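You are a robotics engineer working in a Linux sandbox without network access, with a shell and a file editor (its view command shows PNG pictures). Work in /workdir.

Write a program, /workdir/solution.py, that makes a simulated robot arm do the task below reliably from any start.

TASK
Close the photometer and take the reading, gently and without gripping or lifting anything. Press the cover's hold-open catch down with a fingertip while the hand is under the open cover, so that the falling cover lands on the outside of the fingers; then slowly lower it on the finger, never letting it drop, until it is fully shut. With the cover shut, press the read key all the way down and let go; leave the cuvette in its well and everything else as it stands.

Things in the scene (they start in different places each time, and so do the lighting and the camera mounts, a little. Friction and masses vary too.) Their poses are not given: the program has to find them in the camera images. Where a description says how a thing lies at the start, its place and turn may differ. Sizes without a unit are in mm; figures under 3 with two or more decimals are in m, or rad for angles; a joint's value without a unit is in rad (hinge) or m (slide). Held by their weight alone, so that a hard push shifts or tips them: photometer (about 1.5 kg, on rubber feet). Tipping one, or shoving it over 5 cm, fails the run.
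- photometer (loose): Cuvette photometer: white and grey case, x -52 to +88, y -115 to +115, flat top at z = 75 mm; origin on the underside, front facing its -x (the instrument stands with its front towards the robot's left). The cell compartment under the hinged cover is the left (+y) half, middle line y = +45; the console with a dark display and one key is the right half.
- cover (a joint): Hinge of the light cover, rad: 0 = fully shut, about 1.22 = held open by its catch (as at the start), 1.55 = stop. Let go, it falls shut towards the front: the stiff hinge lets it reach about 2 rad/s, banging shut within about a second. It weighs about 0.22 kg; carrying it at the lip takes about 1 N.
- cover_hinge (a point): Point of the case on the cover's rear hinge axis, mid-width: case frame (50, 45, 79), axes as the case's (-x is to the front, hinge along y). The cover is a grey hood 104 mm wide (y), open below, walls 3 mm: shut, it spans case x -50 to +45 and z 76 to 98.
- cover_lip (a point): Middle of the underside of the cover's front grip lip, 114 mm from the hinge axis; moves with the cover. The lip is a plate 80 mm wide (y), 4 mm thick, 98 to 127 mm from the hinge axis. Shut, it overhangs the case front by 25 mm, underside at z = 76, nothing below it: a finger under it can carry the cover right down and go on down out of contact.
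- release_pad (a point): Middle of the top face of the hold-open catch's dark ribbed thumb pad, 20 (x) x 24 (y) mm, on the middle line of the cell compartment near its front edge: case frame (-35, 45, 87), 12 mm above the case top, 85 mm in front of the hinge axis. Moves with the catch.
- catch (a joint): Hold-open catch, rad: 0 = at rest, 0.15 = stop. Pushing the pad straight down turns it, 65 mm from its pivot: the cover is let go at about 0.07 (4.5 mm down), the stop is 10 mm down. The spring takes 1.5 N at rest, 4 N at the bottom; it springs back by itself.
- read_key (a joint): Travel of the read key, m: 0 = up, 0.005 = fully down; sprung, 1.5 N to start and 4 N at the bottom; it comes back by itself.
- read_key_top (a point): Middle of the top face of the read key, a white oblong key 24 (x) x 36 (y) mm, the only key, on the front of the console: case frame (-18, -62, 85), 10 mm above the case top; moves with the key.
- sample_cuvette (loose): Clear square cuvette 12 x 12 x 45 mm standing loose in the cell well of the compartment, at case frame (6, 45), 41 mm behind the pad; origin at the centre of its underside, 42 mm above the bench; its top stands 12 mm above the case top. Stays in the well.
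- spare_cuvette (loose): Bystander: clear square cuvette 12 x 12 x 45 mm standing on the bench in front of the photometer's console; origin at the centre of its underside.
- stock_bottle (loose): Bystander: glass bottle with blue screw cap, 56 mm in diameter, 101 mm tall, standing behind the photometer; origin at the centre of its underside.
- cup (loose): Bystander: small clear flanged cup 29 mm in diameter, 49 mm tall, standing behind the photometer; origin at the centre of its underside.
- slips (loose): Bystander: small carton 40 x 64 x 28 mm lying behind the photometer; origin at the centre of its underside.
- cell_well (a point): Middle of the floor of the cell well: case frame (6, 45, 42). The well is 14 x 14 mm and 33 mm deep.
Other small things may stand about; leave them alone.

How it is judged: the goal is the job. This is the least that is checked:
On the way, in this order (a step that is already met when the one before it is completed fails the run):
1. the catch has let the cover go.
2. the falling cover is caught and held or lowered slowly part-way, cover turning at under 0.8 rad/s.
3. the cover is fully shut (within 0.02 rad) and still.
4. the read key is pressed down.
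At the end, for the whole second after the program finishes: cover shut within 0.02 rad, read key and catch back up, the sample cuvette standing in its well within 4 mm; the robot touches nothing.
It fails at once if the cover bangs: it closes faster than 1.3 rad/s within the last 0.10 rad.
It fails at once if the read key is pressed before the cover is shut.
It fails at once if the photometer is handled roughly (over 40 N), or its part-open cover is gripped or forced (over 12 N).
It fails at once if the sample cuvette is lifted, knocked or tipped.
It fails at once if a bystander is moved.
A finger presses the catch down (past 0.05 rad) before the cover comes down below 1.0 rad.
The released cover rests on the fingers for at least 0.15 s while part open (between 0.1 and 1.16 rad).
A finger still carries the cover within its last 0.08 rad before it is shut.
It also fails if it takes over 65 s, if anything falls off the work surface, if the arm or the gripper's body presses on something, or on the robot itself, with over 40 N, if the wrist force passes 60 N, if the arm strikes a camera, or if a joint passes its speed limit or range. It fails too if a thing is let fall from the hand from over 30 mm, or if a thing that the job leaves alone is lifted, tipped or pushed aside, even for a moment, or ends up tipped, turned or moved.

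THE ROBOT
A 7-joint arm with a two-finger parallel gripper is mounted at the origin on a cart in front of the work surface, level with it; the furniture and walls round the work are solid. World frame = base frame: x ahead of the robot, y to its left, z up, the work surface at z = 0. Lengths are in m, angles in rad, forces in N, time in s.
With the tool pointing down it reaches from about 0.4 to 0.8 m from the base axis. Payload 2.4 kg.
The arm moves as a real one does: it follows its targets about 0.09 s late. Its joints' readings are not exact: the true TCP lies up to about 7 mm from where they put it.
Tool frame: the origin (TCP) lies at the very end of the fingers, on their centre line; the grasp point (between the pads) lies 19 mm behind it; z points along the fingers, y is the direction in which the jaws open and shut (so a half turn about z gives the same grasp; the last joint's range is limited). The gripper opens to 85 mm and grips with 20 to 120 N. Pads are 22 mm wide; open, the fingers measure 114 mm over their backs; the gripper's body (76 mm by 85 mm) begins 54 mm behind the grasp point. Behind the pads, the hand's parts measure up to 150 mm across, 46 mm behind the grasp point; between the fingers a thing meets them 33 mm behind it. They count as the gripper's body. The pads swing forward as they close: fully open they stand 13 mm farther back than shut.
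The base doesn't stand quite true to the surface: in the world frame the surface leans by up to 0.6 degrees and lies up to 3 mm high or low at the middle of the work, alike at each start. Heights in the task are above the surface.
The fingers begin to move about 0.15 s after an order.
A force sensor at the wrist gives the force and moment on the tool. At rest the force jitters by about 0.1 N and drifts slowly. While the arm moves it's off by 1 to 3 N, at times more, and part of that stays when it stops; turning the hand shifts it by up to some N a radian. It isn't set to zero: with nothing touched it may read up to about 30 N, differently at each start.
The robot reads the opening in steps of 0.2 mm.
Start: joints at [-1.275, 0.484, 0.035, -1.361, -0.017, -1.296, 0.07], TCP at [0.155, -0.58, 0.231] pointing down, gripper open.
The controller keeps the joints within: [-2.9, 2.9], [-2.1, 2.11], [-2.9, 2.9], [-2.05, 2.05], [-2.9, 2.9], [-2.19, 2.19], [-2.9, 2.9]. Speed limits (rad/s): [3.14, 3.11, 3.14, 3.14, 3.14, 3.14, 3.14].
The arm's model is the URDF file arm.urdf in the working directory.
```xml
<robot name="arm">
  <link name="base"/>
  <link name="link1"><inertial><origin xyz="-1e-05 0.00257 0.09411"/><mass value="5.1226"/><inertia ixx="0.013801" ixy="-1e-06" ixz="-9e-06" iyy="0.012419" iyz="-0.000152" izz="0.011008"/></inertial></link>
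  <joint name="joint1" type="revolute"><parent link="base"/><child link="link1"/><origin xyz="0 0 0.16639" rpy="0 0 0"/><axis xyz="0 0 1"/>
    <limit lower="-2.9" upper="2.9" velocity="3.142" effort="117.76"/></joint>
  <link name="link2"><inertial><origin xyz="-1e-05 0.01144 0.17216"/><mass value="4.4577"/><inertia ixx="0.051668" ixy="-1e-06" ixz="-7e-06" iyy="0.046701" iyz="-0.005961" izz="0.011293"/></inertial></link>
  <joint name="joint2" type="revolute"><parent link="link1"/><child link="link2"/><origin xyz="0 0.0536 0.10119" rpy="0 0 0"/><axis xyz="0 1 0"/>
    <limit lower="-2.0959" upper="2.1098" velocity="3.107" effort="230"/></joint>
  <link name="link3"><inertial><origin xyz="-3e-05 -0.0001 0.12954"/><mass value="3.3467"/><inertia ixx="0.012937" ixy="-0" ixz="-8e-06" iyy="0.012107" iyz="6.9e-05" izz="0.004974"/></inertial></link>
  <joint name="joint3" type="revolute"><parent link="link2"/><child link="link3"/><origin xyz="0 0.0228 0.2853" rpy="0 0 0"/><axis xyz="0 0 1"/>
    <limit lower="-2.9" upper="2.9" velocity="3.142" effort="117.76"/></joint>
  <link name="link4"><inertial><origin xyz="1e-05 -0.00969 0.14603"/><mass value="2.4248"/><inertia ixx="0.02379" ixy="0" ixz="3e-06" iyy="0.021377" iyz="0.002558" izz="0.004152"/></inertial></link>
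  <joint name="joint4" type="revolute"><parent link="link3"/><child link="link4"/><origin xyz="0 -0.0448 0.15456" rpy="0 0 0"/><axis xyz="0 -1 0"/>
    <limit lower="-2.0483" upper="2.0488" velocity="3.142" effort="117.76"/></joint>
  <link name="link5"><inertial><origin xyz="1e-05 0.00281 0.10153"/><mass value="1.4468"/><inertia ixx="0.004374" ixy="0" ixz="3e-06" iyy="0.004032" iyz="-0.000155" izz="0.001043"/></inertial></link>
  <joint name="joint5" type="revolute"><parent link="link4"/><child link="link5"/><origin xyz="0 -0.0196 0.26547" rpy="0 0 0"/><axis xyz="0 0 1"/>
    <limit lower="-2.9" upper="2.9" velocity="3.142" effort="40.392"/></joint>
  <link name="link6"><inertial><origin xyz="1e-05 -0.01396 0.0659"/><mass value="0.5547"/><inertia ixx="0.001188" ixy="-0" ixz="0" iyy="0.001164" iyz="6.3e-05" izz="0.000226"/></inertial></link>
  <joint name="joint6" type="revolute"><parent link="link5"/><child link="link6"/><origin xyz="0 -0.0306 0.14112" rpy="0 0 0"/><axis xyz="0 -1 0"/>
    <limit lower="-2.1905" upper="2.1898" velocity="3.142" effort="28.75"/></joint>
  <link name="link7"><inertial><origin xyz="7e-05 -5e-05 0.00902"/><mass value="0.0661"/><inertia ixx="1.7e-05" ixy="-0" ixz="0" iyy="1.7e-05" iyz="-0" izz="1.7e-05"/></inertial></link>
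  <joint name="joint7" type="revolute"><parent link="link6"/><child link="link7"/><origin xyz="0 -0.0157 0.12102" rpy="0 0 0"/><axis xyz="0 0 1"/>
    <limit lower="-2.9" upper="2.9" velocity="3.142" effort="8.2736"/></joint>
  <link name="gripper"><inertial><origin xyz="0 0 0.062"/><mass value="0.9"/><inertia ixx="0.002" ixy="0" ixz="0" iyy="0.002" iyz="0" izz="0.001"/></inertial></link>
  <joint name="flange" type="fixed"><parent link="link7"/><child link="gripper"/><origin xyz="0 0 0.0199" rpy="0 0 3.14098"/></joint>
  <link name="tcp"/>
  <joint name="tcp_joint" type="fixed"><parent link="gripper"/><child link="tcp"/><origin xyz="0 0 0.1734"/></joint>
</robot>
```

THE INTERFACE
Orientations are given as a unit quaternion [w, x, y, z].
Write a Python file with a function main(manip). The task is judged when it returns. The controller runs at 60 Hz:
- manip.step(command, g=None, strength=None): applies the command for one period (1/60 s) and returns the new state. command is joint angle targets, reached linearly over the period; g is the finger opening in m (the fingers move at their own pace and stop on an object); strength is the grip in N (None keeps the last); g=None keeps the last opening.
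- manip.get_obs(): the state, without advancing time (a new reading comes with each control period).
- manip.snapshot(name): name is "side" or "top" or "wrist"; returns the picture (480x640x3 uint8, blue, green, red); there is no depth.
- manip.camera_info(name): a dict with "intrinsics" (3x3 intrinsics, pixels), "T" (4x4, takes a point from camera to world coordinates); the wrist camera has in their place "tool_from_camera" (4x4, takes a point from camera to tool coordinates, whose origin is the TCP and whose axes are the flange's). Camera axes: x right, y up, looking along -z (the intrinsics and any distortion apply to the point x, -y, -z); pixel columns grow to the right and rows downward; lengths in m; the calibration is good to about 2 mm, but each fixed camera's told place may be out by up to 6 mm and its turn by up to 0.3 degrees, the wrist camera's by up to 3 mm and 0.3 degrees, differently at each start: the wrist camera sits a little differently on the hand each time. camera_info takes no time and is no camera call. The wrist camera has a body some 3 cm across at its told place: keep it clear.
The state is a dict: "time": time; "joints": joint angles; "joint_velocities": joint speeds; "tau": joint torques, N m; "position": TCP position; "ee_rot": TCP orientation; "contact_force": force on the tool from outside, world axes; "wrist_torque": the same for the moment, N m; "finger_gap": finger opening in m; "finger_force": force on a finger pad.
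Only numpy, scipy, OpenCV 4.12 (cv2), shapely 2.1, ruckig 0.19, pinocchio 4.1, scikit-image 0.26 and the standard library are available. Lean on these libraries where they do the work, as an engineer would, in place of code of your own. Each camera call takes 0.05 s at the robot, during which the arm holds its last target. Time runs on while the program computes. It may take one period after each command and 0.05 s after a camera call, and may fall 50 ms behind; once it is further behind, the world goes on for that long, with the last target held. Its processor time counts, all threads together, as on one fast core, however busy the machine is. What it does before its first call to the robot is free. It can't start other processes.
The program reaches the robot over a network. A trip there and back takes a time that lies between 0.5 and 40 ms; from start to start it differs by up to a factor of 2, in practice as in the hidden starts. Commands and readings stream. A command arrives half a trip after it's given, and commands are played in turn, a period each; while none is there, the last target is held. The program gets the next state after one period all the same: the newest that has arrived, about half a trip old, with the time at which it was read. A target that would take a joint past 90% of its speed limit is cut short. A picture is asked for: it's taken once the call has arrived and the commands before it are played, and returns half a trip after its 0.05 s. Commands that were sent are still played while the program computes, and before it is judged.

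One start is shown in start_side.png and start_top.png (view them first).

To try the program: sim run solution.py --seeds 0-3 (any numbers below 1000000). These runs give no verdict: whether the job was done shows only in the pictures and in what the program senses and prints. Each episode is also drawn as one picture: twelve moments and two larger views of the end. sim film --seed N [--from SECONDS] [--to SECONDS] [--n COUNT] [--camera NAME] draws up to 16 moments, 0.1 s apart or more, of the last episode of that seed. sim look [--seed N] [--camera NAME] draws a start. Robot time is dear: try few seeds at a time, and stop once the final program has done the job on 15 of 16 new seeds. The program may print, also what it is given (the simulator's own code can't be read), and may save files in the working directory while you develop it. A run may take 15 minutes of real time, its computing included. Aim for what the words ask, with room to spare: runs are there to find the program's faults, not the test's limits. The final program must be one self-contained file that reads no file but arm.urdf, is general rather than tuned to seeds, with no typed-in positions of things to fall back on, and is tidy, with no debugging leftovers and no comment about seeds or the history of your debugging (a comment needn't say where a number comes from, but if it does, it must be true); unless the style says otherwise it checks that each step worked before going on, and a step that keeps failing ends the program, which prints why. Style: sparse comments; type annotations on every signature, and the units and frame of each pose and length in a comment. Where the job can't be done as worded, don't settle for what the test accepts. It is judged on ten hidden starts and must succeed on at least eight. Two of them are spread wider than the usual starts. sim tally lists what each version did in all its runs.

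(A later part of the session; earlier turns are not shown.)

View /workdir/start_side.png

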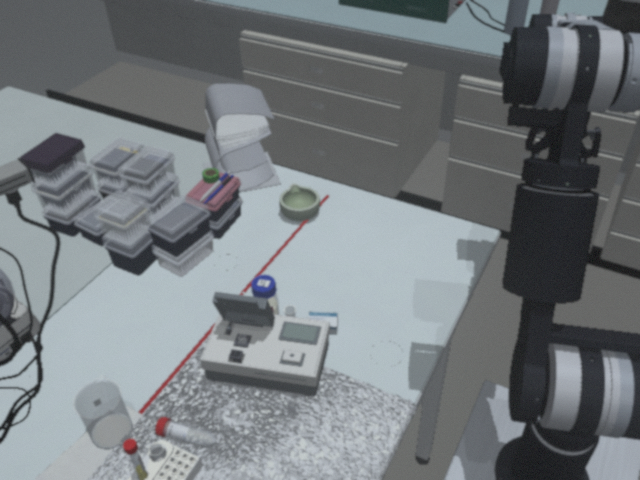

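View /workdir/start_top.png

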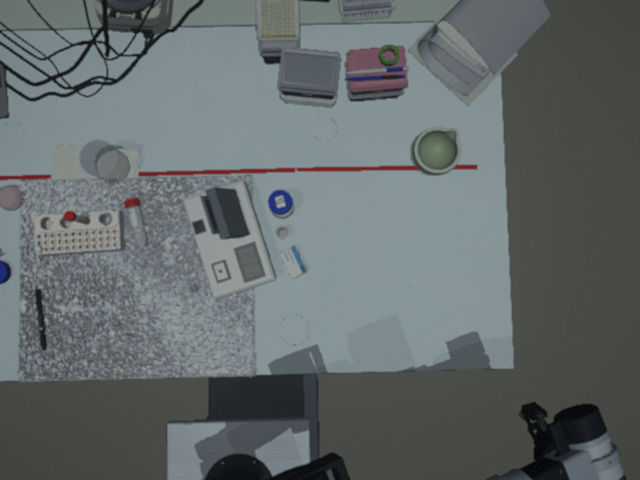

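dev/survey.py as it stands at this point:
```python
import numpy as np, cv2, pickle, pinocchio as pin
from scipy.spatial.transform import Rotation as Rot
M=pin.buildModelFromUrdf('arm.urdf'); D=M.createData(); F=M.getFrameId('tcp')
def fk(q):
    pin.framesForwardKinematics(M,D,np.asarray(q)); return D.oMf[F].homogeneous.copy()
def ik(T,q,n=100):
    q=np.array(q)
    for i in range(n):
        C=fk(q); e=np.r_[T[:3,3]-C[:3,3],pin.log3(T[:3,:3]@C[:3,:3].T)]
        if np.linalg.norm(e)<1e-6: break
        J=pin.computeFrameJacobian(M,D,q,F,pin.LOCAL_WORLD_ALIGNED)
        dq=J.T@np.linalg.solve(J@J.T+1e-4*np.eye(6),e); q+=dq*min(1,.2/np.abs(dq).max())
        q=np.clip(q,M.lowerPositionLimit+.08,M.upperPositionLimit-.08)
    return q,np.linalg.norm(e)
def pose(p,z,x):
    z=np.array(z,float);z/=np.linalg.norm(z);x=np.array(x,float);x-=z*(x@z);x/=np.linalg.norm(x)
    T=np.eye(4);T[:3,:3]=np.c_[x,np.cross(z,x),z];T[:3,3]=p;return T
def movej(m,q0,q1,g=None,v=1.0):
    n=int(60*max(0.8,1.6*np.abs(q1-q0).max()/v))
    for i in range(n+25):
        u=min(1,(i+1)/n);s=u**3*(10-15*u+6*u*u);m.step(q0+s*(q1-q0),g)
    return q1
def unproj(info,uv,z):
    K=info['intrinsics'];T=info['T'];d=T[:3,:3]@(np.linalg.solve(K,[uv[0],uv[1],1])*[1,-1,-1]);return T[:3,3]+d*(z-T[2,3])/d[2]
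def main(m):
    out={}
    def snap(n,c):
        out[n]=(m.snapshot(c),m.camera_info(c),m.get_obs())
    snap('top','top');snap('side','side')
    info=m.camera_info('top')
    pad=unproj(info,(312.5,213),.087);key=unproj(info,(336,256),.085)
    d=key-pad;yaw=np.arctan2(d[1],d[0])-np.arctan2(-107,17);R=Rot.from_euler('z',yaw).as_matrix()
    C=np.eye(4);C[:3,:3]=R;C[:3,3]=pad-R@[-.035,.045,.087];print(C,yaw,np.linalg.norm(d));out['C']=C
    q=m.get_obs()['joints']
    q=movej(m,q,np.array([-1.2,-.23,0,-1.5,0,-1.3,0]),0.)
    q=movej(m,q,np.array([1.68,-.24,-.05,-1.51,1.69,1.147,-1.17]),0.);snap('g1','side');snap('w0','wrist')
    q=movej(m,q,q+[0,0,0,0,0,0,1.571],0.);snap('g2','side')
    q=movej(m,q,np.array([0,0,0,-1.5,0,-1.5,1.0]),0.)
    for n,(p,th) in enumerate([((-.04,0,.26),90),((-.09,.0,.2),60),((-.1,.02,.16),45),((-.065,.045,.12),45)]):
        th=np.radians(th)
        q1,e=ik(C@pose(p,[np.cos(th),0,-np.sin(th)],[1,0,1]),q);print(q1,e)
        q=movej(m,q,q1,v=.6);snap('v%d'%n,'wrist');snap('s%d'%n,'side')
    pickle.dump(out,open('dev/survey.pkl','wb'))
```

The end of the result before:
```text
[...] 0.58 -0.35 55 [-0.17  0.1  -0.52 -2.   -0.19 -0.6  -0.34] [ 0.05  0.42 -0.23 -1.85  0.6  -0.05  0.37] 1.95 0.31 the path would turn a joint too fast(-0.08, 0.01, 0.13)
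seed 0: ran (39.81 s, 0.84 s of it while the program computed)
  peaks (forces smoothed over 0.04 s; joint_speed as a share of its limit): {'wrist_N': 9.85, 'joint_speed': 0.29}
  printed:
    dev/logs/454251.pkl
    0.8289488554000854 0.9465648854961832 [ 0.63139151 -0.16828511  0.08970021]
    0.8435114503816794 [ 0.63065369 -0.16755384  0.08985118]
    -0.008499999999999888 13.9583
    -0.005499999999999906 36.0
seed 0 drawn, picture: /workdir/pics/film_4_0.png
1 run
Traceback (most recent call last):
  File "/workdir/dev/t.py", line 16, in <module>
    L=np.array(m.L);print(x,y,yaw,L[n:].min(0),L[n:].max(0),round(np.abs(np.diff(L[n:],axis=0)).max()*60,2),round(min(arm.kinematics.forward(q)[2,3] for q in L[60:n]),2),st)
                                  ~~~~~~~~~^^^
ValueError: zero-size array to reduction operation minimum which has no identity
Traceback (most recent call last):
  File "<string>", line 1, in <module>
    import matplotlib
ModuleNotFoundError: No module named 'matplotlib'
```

```bash
cd /workdir; cat > dev/plot.py <<'E'
import sys,pickle,cv2,numpy as np
def plot(log,t0,t1,W=1600,H=400,lo=-4,hi=8):
    t=np.array([o['time'] for q,o in log]);F=np.array([o['contact_force'] for q,o in log]);z=np.array([o['position'][2] for q,o in log])
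    m=(t>=t0)&(t<=t1);t,F,z=t[m],F[m],z[m];F=F-F[:10].mean(0)
    im=np.full((H,W,3),255,np.uint8);X=lambda t:(t-t0)/(t1-t0)*W;Y=lambda f:(hi-f)/(hi-lo)*H
    for f in range(lo,hi+1):cv2.line(im,(0,int(Y(f))),(W,int(Y(f))),(220,)*3);cv2.putText(im,str(f),(0,int(Y(f))),0,.4,(0,0,0))
    for s in range(int(t0),int(t1)+1):cv2.line(im,(int(X(s)),0),(int(X(s)),H),(220,)*3);cv2.putText(im,str(s),(int(X(s)),H-3),0,.4,(0,0,0))
    for y,c in zip([*F.T,(z-.08)*100],[(0,0,255),(0,160,0),(255,0,0),(0,0,0)]):cv2.polylines(im,[np.c_[X(t),Y(y)].astype(np.int32)],False,c)
    return im
if __name__=='__main__':
    log,pics=pickle.load(open(sys.argv[1],'rb'));ts=list(map(float,sys.argv[2:]))
    cv2.imwrite('dev/a.png',np.vstack([plot(log,a,b) for a,b in zip(ts[::2],ts[1::2])]))
    p=[x[0] for x in pics][-6:];p+=[0*p[0]]*(6-len(p))
    cv2.imwrite('dev/b.png',np.vstack([np.hstack(p[i:i+2]) for i in (0,2,4)]))
E
python3 dev/plot.py dev/logs/454251.pkl 10 18 10 30 32.6 39
```

View /workdir/dev/a.png

View /workdir/dev/b.png

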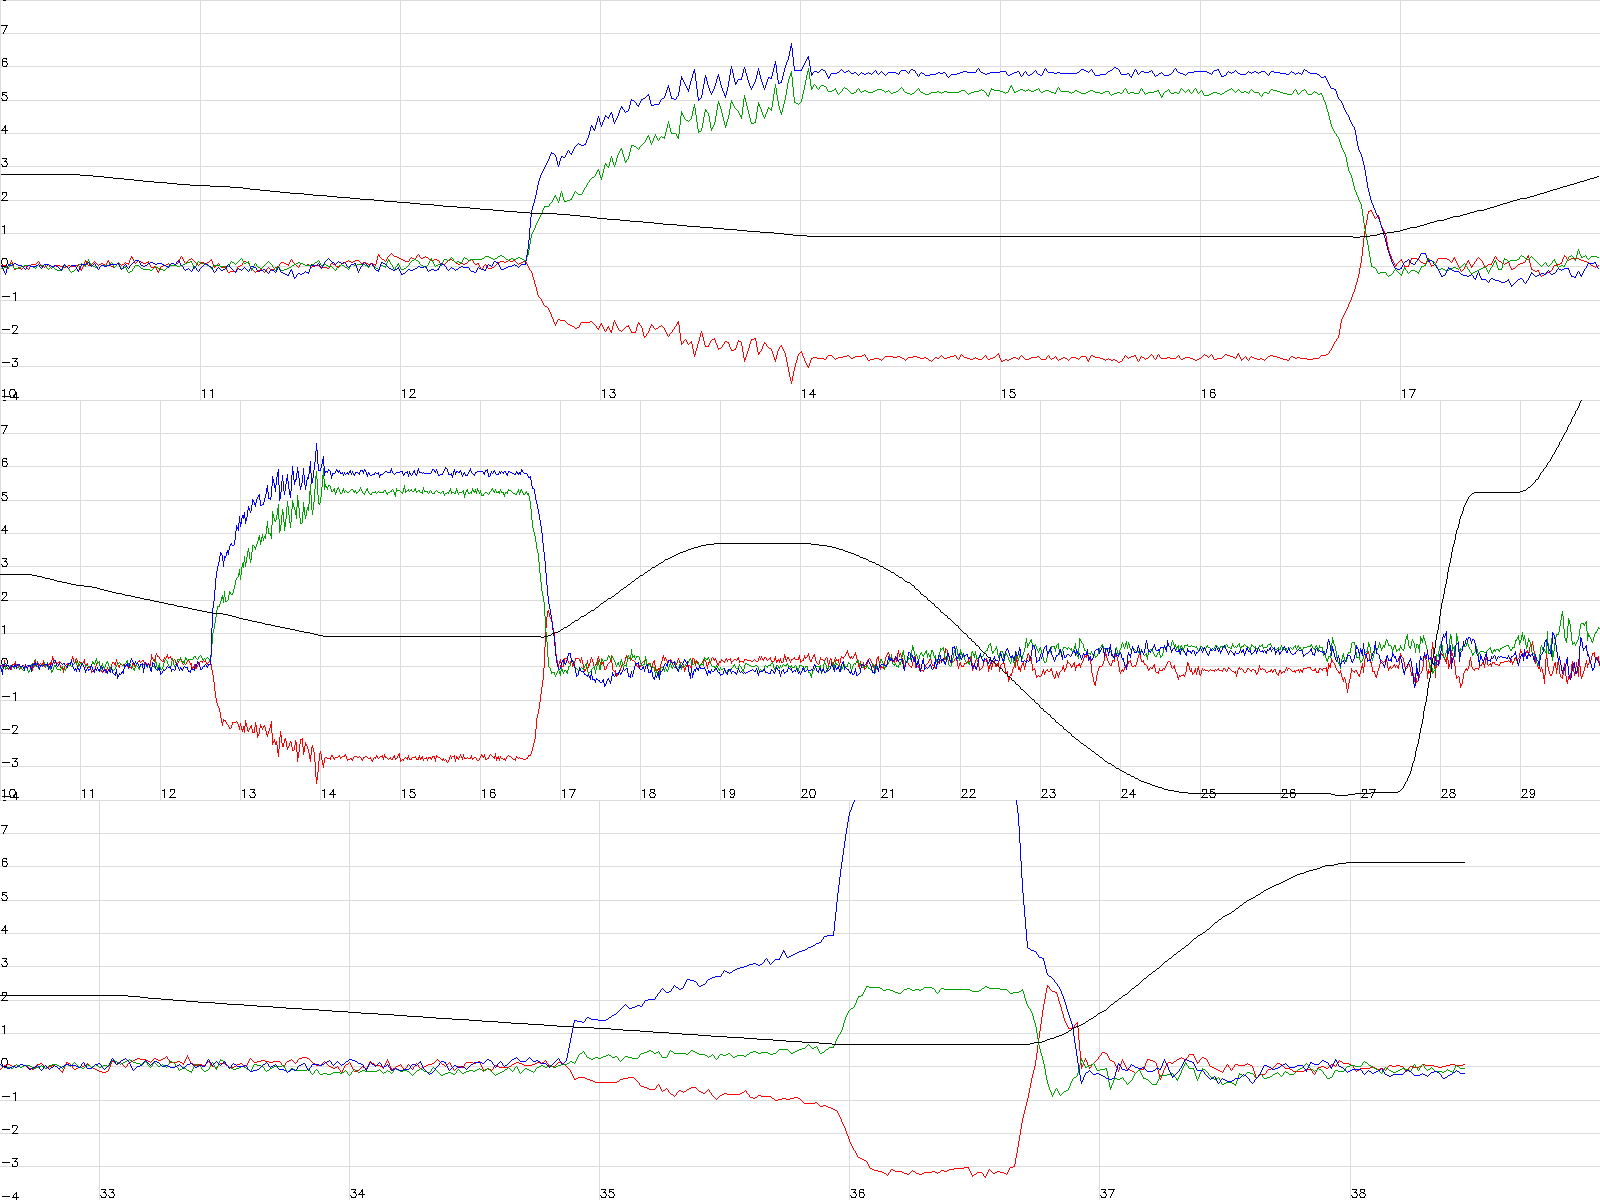

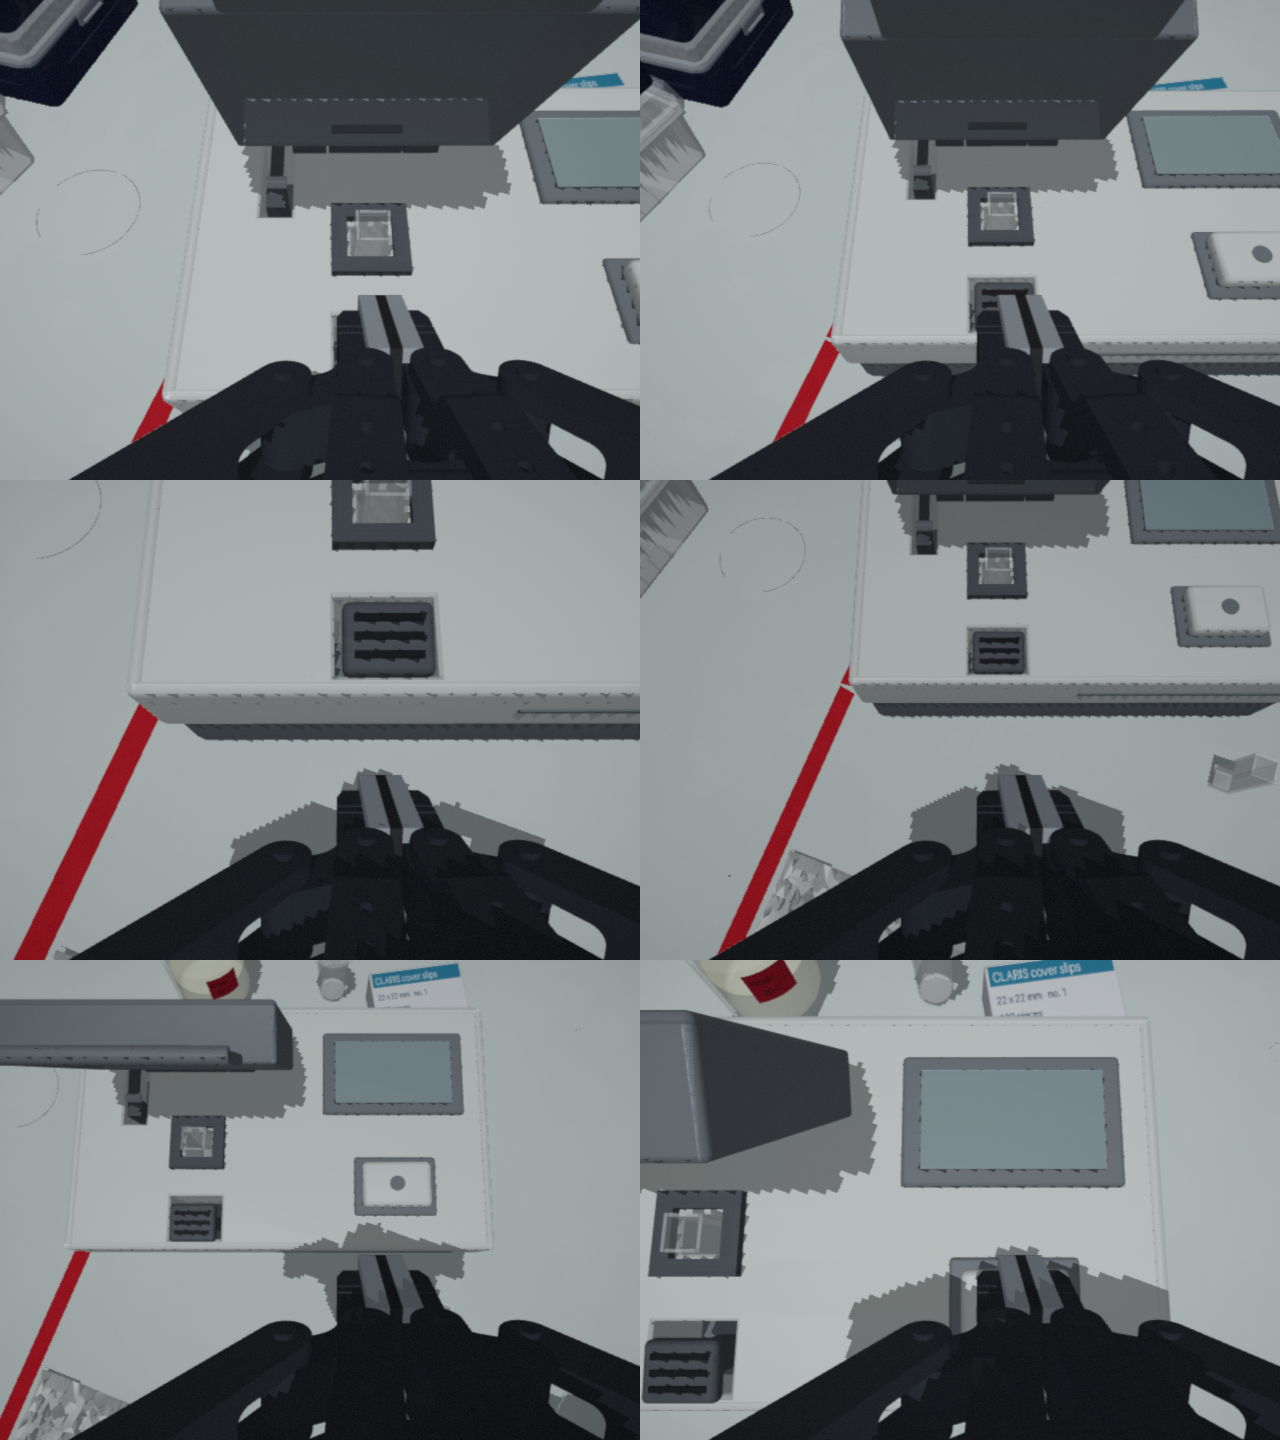

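```bash
cd /workdir; cat > dev/t2.py <<'E'
exec(open('dev/lib.py').read());exec(open('dev/p1.py').read())
np.set_printoptions(precision=4,suppress=True)
log,pics=pickle.load(open('dev/logs/454251.pkl','rb'))
C=pickle.load(open('dev/survey.pkl','rb'))['C'];X,Y,Z=np.eye(3);ims=[];VC=[]
for i,p in enumerate(pics[1:]):
    v=make_view(p[0],p[1],tool(p[2]))
    C2,sh=fit_panel(v,C,[DISPLAY,KEY_BEZEL,WELL_COLLAR,KEY_DOT])
    if i<2:C=C2
    print(i,sh,transform(C2,PAD_TOP),Rot.from_matrix(C2[:3,:3]).as_euler('xyz',True),transform(np.linalg.inv(C2),v.camera[:3,3]),transform(np.linalg.inv(C2)@tool(p[2]),np.array([-.011,0,0])))
    if i in(0,1,3,4,5,6):ims.append(rect(p,C2,[0,0,87],Y,X,(65,25),(-15,-60),12,.6,5))
print(v.project(transform(tool(p[2]),np.array([[.011,-.0075,0],[.011,.0075,0],[.011,0,0],[.011,0,-.0375]]))))
ims2=cv2.resize((255*(pics[2][0][280:370,320:440]/255)**.6).astype(np.uint8),None,fx=6,fy=6,interpolation=0)
A=np.vstack([np.hstack(ims[:3]),np.hstack(ims[3:]),np.hstack([ims2,0*ims2])])
cv2.imwrite('dev/a.png',A)
for q,o in log[::6]:
    if 12.4<o['time']<14.3 or 34.6<o['time']<36.3:print(o['time'],transform(np.linalg.inv(C)@fk(q),np.array([-.011,0,0])),transform(np.linalg.inv(C)@tool(o),np.array([-.011,0,0])),o['contact_force']@C[:3,:3])
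E
python3 dev/t2.py
```

View /workdir/dev/a.png

```text
0 0.9618320610687023 [ 0.6314 -0.1683  0.0897] [  0.2821   0.2248 -69.9959] [-0.1201  0.032   0.3387] [-0.1005  0.0147  0.1771]
1 0.8473282442748091 [ 0.6307 -0.1676  0.0899] [  0.4943   0.3956 -69.7826] [-0.1267  0.0281  0.2855] [-0.0794  0.0108  0.1297]
2 0.48091603053435117 [ 0.6301 -0.1679  0.0902] [  0.5278   0.3774 -69.8221] [-0.0826  0.0627  0.2341] [-0.0358  0.0463  0.0781]
3 0.6793893129770993 [ 0.6309 -0.167   0.0914] [  0.5038   0.4696 -69.8903] [-0.1095  0.0609  0.2604] [-0.0624  0.0445  0.1045]
4 0.13358778625954199 [ 0.6304 -0.1698  0.0887] [  0.4865   0.3935 -69.8036] [-0.094   0.0625  0.1969] [-0.0855  0.046   0.0342]
5 0.5992366412213741 [ 0.6312 -0.1676  0.092 ] [  0.517    0.2758 -69.9181] [-0.1267  0.0608  0.2839] [-0.1186  0.0443  0.1213]
6 0.9770992366412213 [ 0.631  -0.1683  0.0923] [  0.5172   0.3812 -69.8723] [-0.0663 -0.0235  0.3302] [-0.0756 -0.04    0.1676]
7 0.7251908396946565 [ 0.6303 -0.1682  0.0931] [  0.7816   0.5795 -69.9065] [-0.0093 -0.0441  0.2399] [-0.018  -0.0614  0.0774]
[[351.1691 282.6871]
 [398.3502 282.677 ]
 [374.7602 282.6821]
 [390.879  338.4821]]
12.4083 [-0.035   0.045   0.0862] [-0.035   0.045   0.0867] [-2.9753  3.4623 -9.293 ]
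12.5083 [-0.035   0.045   0.0857] [-0.035   0.045   0.0862] [-2.9996  3.7236 -9.3073]
12.6083 [-0.035   0.045   0.0852] [-0.035   0.045   0.0857] [-2.9256  3.6605 -9.1527]
12.7083 [-0.035   0.045   0.0847] [-0.035   0.045   0.0854] [-4.5749  3.1101 -6.4198]
12.8083 [-0.035   0.045   0.0842] [-0.0351  0.0452  0.0851] [-5.4385  2.7472 -5.9306]
12.9083 [-0.035   0.045   0.0837] [-0.0351  0.0453  0.0846] [-5.3741  2.6766 -5.5856]
13.0083 [-0.035   0.045   0.0832] [-0.0353  0.0453  0.0839] [-5.8163  2.8041 -5.0138]
13.1083 [-0.035   0.045   0.0827] [-0.0353  0.0454  0.0833] [-6.7785  2.8997 -4.4399]
13.2083 [-0.035   0.045   0.0822] [-0.0353  0.0454  0.0828] [-6.809   3.0751 -4.2287]
13.3083 [-0.035   0.045   0.0817] [-0.0353  0.0454  0.0823] [-7.0293  3.1997 -4.2186]
13.4083 [-0.035   0.045   0.0812] [-0.0354  0.0454  0.0818] [-7.9591  2.9153 -3.5392]
13.5083 [-0.035   0.045   0.0807] [-0.0354  0.0455  0.0813] [-7.2805  3.0757 -4.1787]
13.6083 [-0.035   0.045   0.0802] [-0.0355  0.0455  0.0808] [-8.0056  2.8377 -3.8227]
13.7083 [-0.035   0.045   0.0797] [-0.0355  0.0455  0.0803] [-7.7409  2.8999 -3.628 ]
13.8083 [-0.035   0.045   0.0792] [-0.0355  0.0456  0.0798] [-8.0348  2.7498 -3.6707]
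13.9083 [-0.035   0.045   0.0787] [-0.0356  0.0456  0.0792] [-7.8795  2.8782 -3.7029]
14.0083 [-0.035   0.045   0.0785] [-0.0356  0.0456  0.0787] [-8.2964  2.8314 -3.3515]
14.1083 [-0.035   0.045   0.0785] [-0.0357  0.0456  0.0784] [-8.812   2.8018 -3.3455]
14.2083 [-0.035   0.045   0.0785] [-0.0357  0.0456  0.0784] [-8.6341  2.7726 -3.3253]
34.6333 [-0.018  -0.062   0.0863] [-0.018  -0.062   0.0868] [-3.4053  3.6425 -8.4238]
34.7333 [-0.018  -0.062   0.0858] [-0.018  -0.062   0.0863] [-3.2552  3.6951 -8.3864]
34.8333 [-0.018  -0.062   0.0853] [-0.018  -0.062   0.0858] [-3.413   3.8206 -8.2975]
34.9333 [-0.018  -0.062   0.0848] [-0.0179 -0.062   0.0854] [-3.9717  3.552  -7.2154]
35.0333 [-0.018  -0.062   0.0843] [-0.0179 -0.062   0.0849] [-3.9345  3.3721 -7.0878]
35.1333 [-0.018  -0.062   0.0838] [-0.0179 -0.062   0.0844] [-3.7982  3.4803 -6.7443]
35.2333 [-0.018  -0.062   0.0833] [-0.0179 -0.062   0.0839] [-4.0454  3.3655 -6.3363]
35.3333 [-0.018  -0.062   0.0828] [-0.0179 -0.062   0.0834] [-4.0862  3.1039 -6.1658]
35.4333 [-0.018  -0.062   0.0823] [-0.0179 -0.062   0.0829] [-3.936   3.1531 -5.9119]
35.5333 [-0.018  -0.062   0.0818] [-0.0179 -0.062   0.0824] [-3.9876  3.0187 -5.6306]
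35.6333 [-0.018  -0.062   0.0813] [-0.0179 -0.062   0.0819] [-4.1158  3.0442 -5.484 ]
35.7333 [-0.018  -0.062   0.0808] [-0.0179 -0.062   0.0814] [-4.257   3.0033 -5.0582]
35.8333 [-0.018  -0.062   0.0803] [-0.0179 -0.062   0.0809] [-4.4721  2.9187 -4.97  ]
35.9333 [-0.018  -0.062   0.0798] [-0.0179 -0.062   0.0804] [-4.4421  2.7199 -4.6059]
36.0333 [-0.018  -0.062   0.0795] [-0.0179 -0.062   0.0801] [-6.4046  1.9267 -0.0437]
36.1333 [-0.018  -0.062   0.0795] [-0.0178 -0.062   0.0801] [-6.7446  1.5771  0.68  ]
36.2333 [-0.018  -0.062   0.0795] [-0.0179 -0.0619  0.0801] [-6.8021  1.5425  0.5694]
```

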